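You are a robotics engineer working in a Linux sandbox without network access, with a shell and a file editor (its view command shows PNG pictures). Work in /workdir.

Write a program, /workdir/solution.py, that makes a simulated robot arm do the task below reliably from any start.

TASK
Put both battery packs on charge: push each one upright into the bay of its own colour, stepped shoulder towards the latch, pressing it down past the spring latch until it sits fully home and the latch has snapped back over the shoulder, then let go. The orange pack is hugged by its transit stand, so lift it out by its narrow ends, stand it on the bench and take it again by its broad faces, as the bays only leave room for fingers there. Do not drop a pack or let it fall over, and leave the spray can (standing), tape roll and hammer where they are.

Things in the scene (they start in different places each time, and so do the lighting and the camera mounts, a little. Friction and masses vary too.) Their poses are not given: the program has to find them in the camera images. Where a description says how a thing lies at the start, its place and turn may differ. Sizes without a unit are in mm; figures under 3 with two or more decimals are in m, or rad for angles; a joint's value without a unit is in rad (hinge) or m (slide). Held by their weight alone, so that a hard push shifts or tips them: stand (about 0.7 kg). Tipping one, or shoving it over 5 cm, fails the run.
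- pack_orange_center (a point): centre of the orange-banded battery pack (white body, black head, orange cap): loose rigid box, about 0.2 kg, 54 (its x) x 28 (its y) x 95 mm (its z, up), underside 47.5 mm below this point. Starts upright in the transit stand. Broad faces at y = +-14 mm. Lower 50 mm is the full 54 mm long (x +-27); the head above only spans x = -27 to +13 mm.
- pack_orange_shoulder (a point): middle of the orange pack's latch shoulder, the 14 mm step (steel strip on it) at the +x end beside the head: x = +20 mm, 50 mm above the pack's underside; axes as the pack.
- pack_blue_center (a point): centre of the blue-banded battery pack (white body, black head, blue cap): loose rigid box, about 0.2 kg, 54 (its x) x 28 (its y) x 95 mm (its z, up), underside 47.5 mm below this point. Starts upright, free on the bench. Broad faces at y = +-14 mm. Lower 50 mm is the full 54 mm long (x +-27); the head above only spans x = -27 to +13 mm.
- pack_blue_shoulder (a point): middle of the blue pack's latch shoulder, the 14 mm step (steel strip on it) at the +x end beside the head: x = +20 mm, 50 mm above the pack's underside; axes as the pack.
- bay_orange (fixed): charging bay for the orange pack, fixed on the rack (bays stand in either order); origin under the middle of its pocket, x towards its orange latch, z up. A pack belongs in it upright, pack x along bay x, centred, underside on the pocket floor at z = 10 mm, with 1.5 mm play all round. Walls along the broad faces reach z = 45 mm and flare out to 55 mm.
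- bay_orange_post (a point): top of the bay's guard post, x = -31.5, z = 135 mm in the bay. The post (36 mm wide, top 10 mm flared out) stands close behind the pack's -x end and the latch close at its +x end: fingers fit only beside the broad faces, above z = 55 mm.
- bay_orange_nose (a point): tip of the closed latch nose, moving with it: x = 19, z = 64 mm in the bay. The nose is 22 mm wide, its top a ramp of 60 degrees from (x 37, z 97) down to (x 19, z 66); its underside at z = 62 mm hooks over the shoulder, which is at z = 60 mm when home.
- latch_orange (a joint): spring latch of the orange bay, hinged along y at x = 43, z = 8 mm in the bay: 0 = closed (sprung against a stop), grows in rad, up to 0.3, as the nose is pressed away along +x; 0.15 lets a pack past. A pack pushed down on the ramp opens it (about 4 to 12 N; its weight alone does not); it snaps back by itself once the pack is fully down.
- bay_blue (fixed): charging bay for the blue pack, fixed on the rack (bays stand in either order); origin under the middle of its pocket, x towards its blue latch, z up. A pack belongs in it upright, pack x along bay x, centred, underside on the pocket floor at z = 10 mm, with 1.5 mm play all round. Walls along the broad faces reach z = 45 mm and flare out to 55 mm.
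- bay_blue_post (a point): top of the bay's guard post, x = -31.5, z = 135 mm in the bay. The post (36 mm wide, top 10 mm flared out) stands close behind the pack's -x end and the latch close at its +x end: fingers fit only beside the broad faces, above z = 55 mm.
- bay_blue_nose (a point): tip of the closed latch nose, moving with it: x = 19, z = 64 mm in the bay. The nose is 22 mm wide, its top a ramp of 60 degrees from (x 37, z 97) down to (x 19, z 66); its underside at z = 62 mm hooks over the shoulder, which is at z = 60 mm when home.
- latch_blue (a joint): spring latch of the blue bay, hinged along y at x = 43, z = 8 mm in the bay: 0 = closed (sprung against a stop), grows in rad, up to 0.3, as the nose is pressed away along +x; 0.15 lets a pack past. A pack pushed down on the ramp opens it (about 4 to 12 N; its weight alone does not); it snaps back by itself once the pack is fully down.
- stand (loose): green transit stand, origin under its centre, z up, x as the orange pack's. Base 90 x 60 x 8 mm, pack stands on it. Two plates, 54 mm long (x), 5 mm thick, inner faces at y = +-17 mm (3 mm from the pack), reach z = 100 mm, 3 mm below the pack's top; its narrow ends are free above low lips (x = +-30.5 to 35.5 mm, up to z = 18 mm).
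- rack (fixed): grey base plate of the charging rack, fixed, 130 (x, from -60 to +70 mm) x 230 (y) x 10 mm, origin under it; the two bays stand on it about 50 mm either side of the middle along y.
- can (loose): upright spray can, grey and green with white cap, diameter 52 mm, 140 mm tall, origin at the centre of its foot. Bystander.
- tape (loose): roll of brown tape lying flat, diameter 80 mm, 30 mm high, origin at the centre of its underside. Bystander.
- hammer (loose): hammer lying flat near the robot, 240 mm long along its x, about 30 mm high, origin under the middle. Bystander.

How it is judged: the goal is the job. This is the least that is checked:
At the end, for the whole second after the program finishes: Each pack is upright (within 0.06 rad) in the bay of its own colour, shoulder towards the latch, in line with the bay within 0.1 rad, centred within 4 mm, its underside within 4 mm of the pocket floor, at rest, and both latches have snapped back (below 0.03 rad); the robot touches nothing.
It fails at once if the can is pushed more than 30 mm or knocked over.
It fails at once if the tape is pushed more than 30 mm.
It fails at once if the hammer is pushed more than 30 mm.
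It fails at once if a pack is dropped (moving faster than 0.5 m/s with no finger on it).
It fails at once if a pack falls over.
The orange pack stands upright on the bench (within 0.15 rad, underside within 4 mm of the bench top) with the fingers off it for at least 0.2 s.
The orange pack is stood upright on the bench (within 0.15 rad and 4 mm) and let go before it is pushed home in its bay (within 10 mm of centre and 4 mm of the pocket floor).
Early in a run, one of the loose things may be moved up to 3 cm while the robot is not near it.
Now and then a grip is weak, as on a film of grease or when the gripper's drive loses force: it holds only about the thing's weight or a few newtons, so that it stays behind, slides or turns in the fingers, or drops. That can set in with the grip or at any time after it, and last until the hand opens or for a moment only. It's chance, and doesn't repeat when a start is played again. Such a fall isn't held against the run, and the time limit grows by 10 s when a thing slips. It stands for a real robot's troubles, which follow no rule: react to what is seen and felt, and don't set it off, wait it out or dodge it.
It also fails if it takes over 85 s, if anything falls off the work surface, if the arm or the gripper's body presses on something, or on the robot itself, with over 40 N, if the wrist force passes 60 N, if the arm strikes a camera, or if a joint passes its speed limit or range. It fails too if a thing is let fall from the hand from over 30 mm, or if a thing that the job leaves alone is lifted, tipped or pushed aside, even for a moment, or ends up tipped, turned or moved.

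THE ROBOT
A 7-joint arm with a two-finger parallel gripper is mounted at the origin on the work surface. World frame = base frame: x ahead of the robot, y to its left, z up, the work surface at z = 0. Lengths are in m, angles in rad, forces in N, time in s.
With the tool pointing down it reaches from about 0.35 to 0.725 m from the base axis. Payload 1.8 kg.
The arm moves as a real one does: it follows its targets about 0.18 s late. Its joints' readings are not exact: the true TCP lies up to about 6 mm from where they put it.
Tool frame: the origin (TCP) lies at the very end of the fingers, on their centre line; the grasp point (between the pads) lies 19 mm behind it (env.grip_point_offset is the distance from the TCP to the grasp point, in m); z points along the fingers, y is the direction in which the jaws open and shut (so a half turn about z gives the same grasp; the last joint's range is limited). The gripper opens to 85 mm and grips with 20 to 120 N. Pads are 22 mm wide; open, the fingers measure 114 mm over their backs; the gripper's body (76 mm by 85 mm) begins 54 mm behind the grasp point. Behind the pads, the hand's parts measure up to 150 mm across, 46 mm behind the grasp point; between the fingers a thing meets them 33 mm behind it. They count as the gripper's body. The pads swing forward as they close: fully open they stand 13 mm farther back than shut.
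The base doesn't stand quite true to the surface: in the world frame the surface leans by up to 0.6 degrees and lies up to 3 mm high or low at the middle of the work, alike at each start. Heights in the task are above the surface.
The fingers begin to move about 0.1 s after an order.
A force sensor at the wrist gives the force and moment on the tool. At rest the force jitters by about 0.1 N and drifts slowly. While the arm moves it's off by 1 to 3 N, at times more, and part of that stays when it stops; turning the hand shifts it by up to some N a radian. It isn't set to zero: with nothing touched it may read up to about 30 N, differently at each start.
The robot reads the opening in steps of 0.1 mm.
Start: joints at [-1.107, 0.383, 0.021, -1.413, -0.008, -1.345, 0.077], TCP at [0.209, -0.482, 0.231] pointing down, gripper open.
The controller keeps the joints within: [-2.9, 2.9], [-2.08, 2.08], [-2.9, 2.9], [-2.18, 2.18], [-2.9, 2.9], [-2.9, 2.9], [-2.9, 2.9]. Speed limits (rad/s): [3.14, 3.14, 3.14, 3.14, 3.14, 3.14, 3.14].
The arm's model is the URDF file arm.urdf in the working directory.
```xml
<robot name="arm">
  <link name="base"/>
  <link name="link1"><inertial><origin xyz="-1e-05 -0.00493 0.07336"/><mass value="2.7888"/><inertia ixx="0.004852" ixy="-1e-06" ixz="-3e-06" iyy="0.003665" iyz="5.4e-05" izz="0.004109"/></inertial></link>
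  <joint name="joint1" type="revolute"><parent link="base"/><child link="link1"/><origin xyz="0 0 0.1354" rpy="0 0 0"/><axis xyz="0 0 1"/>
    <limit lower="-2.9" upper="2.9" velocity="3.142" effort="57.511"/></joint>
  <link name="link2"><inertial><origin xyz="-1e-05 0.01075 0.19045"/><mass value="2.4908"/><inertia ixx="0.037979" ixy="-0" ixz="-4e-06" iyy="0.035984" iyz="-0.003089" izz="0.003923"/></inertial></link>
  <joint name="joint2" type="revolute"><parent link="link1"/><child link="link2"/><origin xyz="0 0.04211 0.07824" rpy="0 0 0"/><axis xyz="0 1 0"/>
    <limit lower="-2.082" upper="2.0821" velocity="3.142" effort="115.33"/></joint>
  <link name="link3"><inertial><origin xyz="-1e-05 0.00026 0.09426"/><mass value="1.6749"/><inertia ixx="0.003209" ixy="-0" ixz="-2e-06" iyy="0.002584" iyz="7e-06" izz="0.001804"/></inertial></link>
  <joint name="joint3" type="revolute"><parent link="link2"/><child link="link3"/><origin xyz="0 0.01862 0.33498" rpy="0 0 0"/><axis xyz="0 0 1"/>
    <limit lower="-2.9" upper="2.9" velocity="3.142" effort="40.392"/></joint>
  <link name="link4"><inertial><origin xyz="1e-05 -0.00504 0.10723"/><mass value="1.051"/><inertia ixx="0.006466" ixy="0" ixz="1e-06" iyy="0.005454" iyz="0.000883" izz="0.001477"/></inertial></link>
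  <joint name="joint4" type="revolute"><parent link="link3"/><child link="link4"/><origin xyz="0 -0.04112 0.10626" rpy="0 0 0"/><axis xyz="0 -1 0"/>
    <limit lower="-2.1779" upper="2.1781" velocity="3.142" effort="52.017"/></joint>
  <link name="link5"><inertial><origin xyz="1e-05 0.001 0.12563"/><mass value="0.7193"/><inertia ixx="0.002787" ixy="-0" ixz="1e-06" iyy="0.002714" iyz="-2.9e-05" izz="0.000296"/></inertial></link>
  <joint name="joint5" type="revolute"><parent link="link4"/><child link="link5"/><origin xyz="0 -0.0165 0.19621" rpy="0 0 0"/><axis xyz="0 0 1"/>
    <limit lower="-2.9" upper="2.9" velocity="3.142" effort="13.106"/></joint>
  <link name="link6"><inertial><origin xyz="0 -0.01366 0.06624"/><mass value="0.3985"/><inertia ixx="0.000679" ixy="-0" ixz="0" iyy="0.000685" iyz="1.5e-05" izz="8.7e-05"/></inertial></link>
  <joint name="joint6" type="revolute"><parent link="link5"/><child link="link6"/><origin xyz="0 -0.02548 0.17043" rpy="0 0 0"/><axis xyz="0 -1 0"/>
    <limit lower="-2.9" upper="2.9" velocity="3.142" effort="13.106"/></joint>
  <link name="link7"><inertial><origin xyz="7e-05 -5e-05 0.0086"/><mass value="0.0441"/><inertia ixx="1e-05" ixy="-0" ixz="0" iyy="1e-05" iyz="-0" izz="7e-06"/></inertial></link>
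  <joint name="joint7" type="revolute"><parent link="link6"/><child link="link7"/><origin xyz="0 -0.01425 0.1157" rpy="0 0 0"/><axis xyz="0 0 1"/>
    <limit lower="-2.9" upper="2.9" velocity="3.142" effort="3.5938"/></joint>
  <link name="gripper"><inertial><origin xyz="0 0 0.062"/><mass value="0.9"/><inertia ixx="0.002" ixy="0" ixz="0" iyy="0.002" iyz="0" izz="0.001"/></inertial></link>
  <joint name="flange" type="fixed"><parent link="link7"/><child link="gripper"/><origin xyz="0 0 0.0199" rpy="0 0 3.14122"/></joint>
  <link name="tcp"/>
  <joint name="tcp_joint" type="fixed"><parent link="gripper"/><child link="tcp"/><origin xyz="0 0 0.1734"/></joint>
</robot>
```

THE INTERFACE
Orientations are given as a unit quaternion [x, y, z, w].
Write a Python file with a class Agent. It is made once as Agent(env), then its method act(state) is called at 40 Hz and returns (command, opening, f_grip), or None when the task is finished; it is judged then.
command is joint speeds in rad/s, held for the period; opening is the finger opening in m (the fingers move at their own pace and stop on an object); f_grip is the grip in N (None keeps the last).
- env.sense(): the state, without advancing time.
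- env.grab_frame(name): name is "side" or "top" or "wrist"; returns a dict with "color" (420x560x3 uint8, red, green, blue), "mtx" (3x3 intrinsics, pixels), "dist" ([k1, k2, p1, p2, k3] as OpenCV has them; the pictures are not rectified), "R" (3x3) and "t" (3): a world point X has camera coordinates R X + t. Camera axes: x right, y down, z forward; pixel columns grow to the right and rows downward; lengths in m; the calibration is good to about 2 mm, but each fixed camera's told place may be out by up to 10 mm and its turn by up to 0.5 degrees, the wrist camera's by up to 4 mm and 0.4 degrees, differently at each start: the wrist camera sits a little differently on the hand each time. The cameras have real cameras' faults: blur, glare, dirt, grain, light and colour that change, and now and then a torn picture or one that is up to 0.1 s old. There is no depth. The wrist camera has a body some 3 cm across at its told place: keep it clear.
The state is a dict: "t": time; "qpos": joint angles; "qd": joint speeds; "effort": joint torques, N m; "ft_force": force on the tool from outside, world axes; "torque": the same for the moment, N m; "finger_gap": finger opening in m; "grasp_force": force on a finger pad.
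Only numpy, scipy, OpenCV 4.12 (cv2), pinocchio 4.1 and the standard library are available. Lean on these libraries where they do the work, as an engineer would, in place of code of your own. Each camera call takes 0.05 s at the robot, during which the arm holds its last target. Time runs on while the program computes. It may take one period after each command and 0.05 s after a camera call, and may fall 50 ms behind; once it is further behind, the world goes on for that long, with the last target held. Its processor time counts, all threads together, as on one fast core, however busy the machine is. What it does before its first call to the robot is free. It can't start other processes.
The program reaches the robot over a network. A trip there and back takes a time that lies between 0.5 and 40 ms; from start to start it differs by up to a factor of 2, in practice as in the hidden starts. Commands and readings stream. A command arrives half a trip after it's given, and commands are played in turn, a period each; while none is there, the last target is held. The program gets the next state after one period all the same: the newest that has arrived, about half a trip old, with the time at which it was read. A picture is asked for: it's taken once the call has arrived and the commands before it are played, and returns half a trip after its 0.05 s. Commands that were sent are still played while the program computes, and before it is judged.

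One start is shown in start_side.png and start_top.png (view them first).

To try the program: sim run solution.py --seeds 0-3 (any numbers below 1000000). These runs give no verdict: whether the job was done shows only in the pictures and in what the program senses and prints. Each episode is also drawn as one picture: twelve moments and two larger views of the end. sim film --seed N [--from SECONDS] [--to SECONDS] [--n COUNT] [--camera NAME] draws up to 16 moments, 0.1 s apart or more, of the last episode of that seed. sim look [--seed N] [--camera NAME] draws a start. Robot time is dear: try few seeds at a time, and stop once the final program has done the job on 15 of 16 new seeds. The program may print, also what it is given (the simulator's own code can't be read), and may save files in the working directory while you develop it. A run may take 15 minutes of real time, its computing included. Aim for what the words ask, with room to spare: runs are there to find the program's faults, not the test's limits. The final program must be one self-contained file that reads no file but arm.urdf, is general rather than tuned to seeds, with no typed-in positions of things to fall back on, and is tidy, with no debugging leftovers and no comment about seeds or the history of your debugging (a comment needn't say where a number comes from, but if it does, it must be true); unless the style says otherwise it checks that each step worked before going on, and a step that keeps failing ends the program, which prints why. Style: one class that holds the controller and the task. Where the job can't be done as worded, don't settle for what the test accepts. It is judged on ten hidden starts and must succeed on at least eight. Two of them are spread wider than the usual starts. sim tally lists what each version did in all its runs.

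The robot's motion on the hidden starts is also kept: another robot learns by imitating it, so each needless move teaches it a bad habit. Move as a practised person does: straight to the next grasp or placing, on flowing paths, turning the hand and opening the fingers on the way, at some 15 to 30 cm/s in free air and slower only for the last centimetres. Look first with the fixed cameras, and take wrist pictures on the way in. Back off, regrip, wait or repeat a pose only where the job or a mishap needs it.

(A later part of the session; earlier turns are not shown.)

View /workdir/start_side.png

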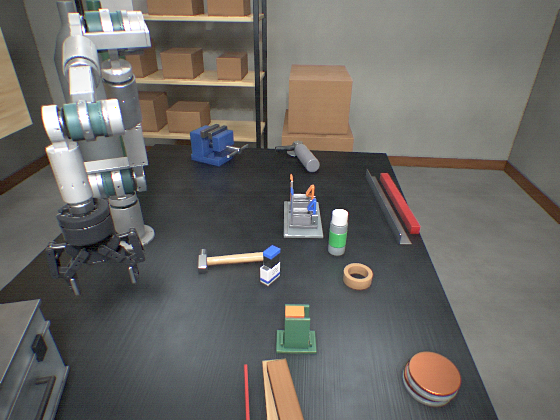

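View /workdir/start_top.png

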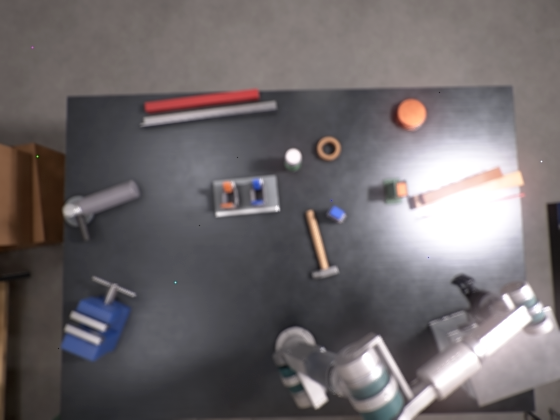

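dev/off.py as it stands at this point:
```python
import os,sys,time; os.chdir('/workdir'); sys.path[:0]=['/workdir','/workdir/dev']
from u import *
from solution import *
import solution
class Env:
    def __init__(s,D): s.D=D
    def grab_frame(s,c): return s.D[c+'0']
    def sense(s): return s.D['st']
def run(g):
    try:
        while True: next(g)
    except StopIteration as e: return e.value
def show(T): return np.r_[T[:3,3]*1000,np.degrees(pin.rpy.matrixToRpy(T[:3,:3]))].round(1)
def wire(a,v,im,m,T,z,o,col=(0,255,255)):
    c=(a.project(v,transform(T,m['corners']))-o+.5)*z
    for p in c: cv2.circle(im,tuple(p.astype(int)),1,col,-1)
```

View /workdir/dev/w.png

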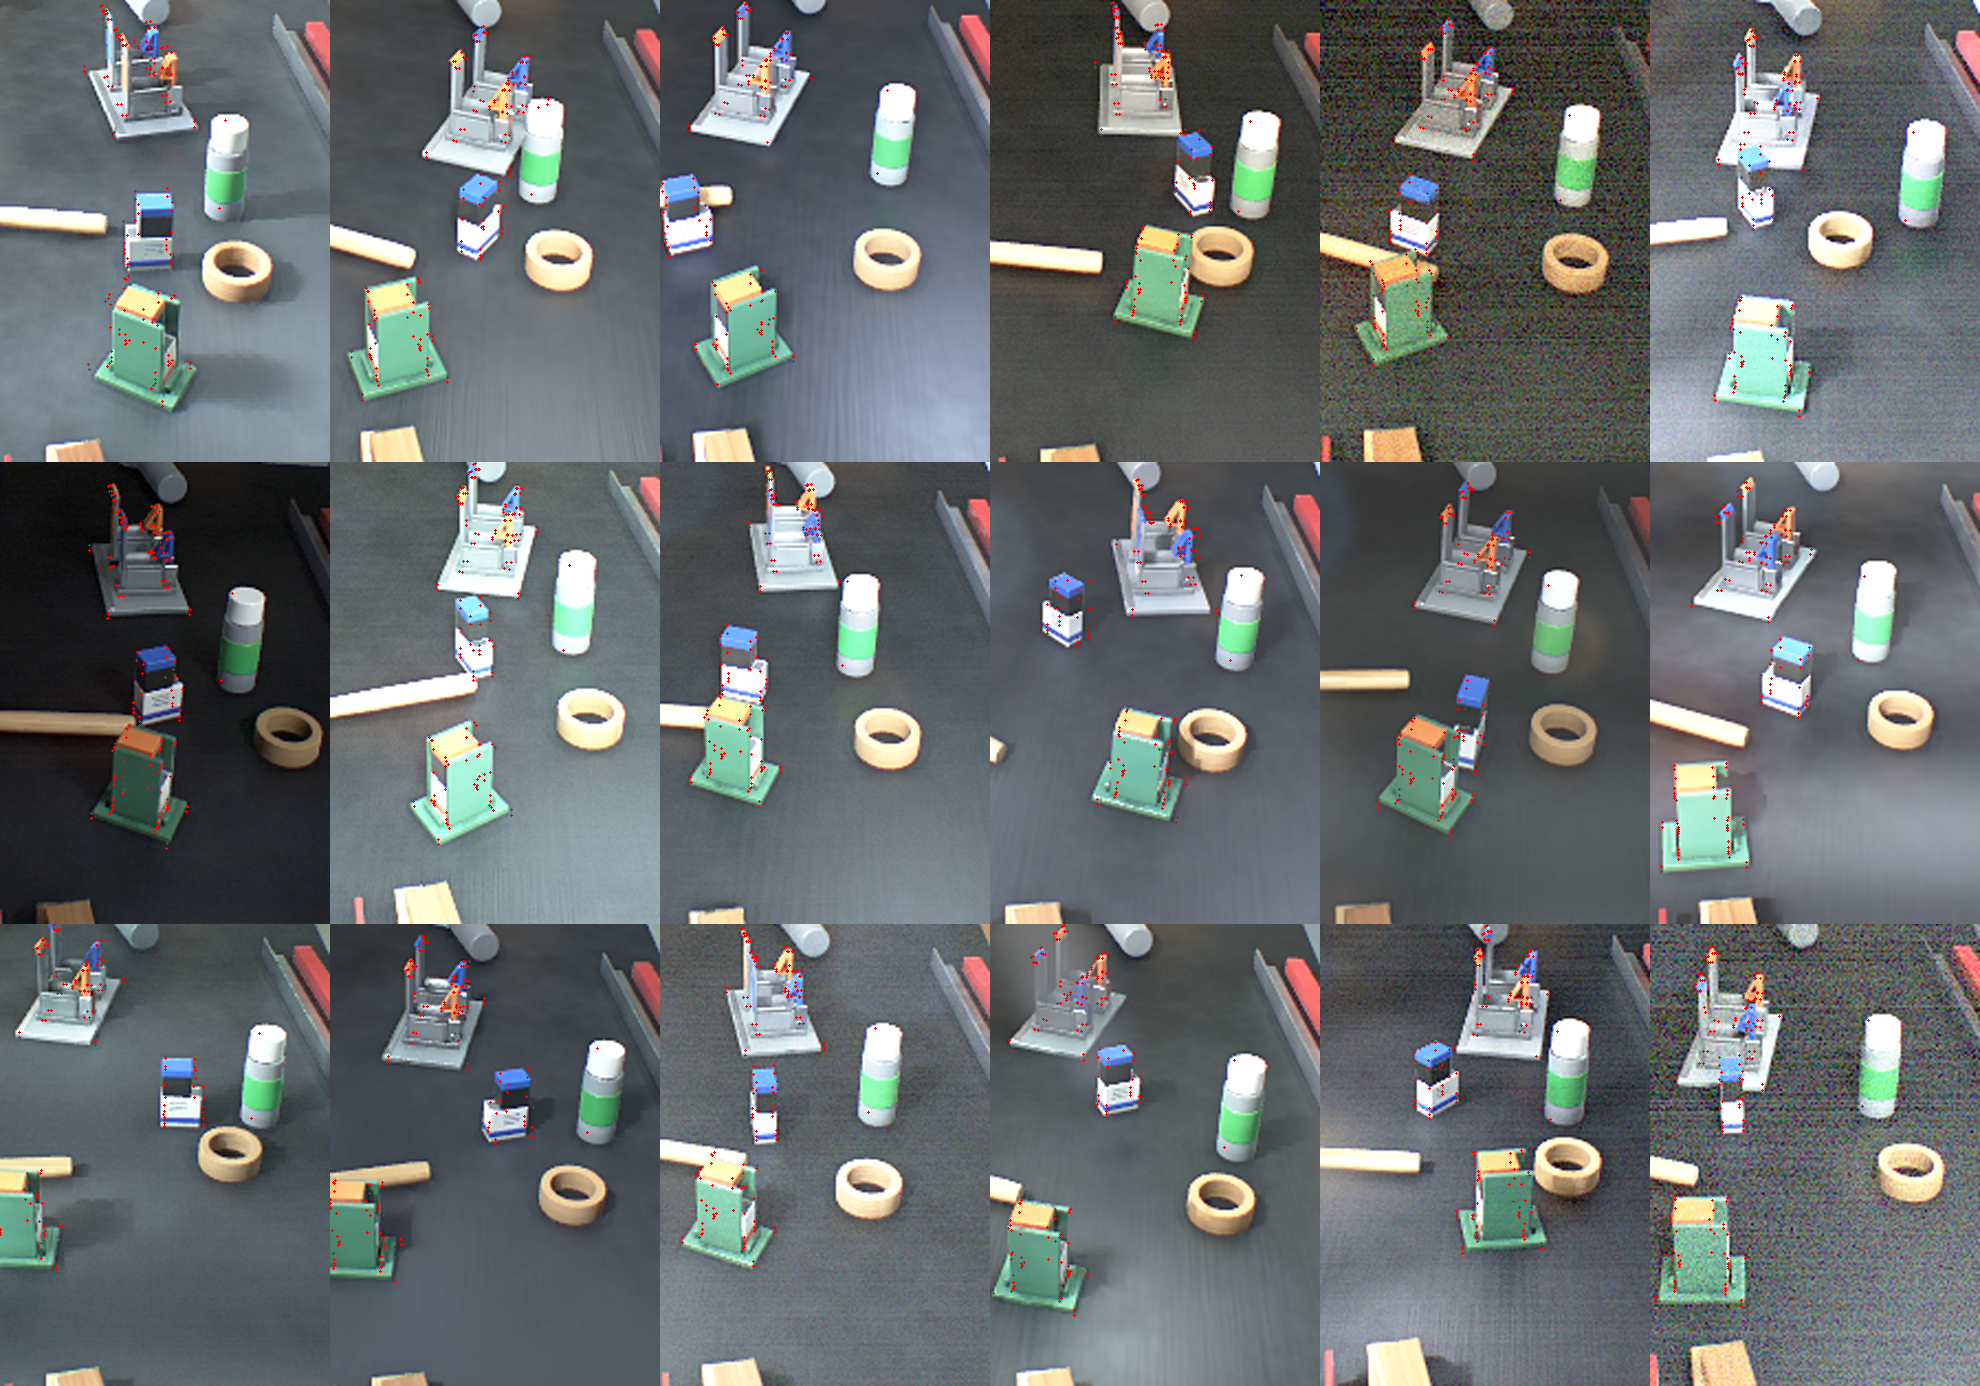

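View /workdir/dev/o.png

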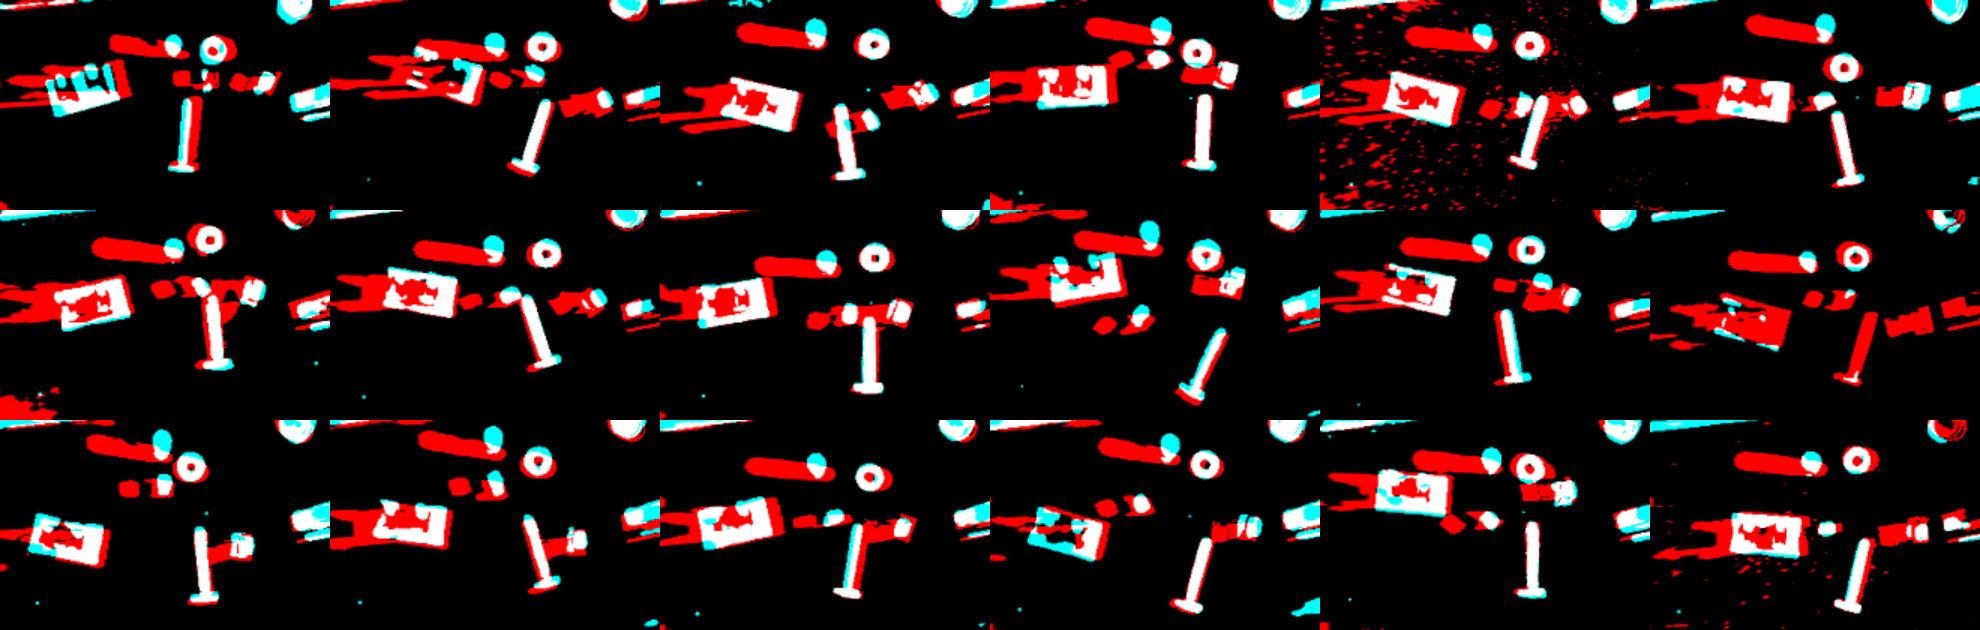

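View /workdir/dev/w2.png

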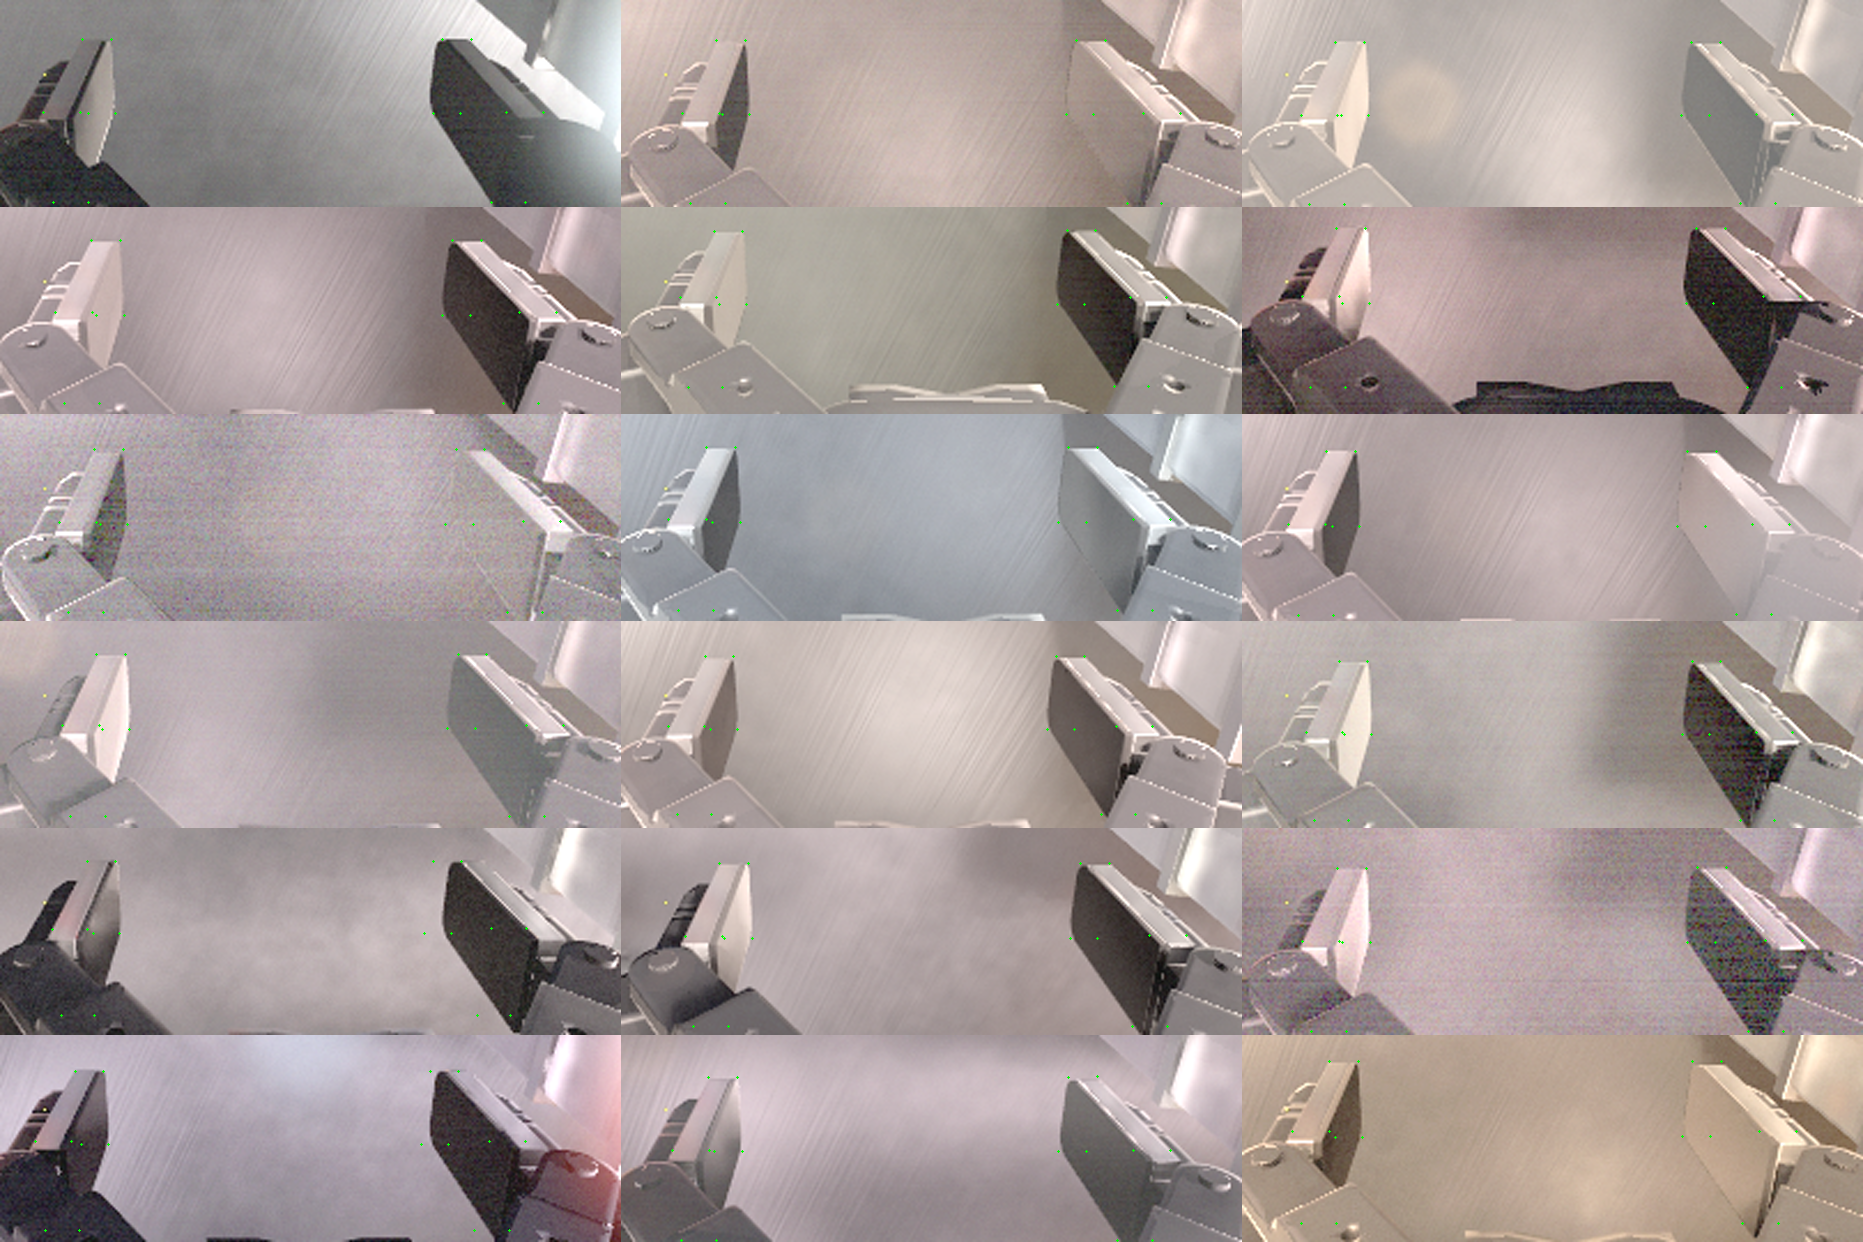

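```bash
cd /workdir/dev; cat > t_pad.py <<'E'
from off import *
from scipy.optimize import minimize
F,L=load('fly5')
def gm(f):
    g=cv2.GaussianBlur(np.log(f['color'].astype(np.float32).mean(2)+10),(0,0),.5);return np.tanh(np.hypot(cv2.Sobel(g,5,1,0),cv2.Sobel(g,5,0,1))/1.5)
a=Agent(Env(load('start_5')));w=a.picture('wrist');v=dict(w,place=pose(-.002,-.0012,0)@a.told_mount)
ims=[]
for fs,gap,tip in ((F[3:12],85.07,-13),(F[12:],27.94,-.8)):
    G=np.mean([gm(f) for f in fs],0);z=7;o=np.array([190,232])
    im=cv2.resize(np.uint8(255*G[232:322,190:440]),None,fx=z,fy=z,interpolation=cv2.INTER_CUBIC);im=np.dstack([im]*3)
    C=np.array([[x,sg*y,zz] for sg in (-1,1) for x in (-11,11) for y in (gap/2,gap/2+7.5) for zz in (tip,tip-37.5)])/1e3
    for p in (a.project(v,C)-o+.5)*z: cv2.circle(im,tuple(p.astype(int)),4,(255,0,0),-1)
    ims.append(im)
save('w',np.vstack(ims))
E
python3 t_pad.py
```

View /workdir/dev/w.png

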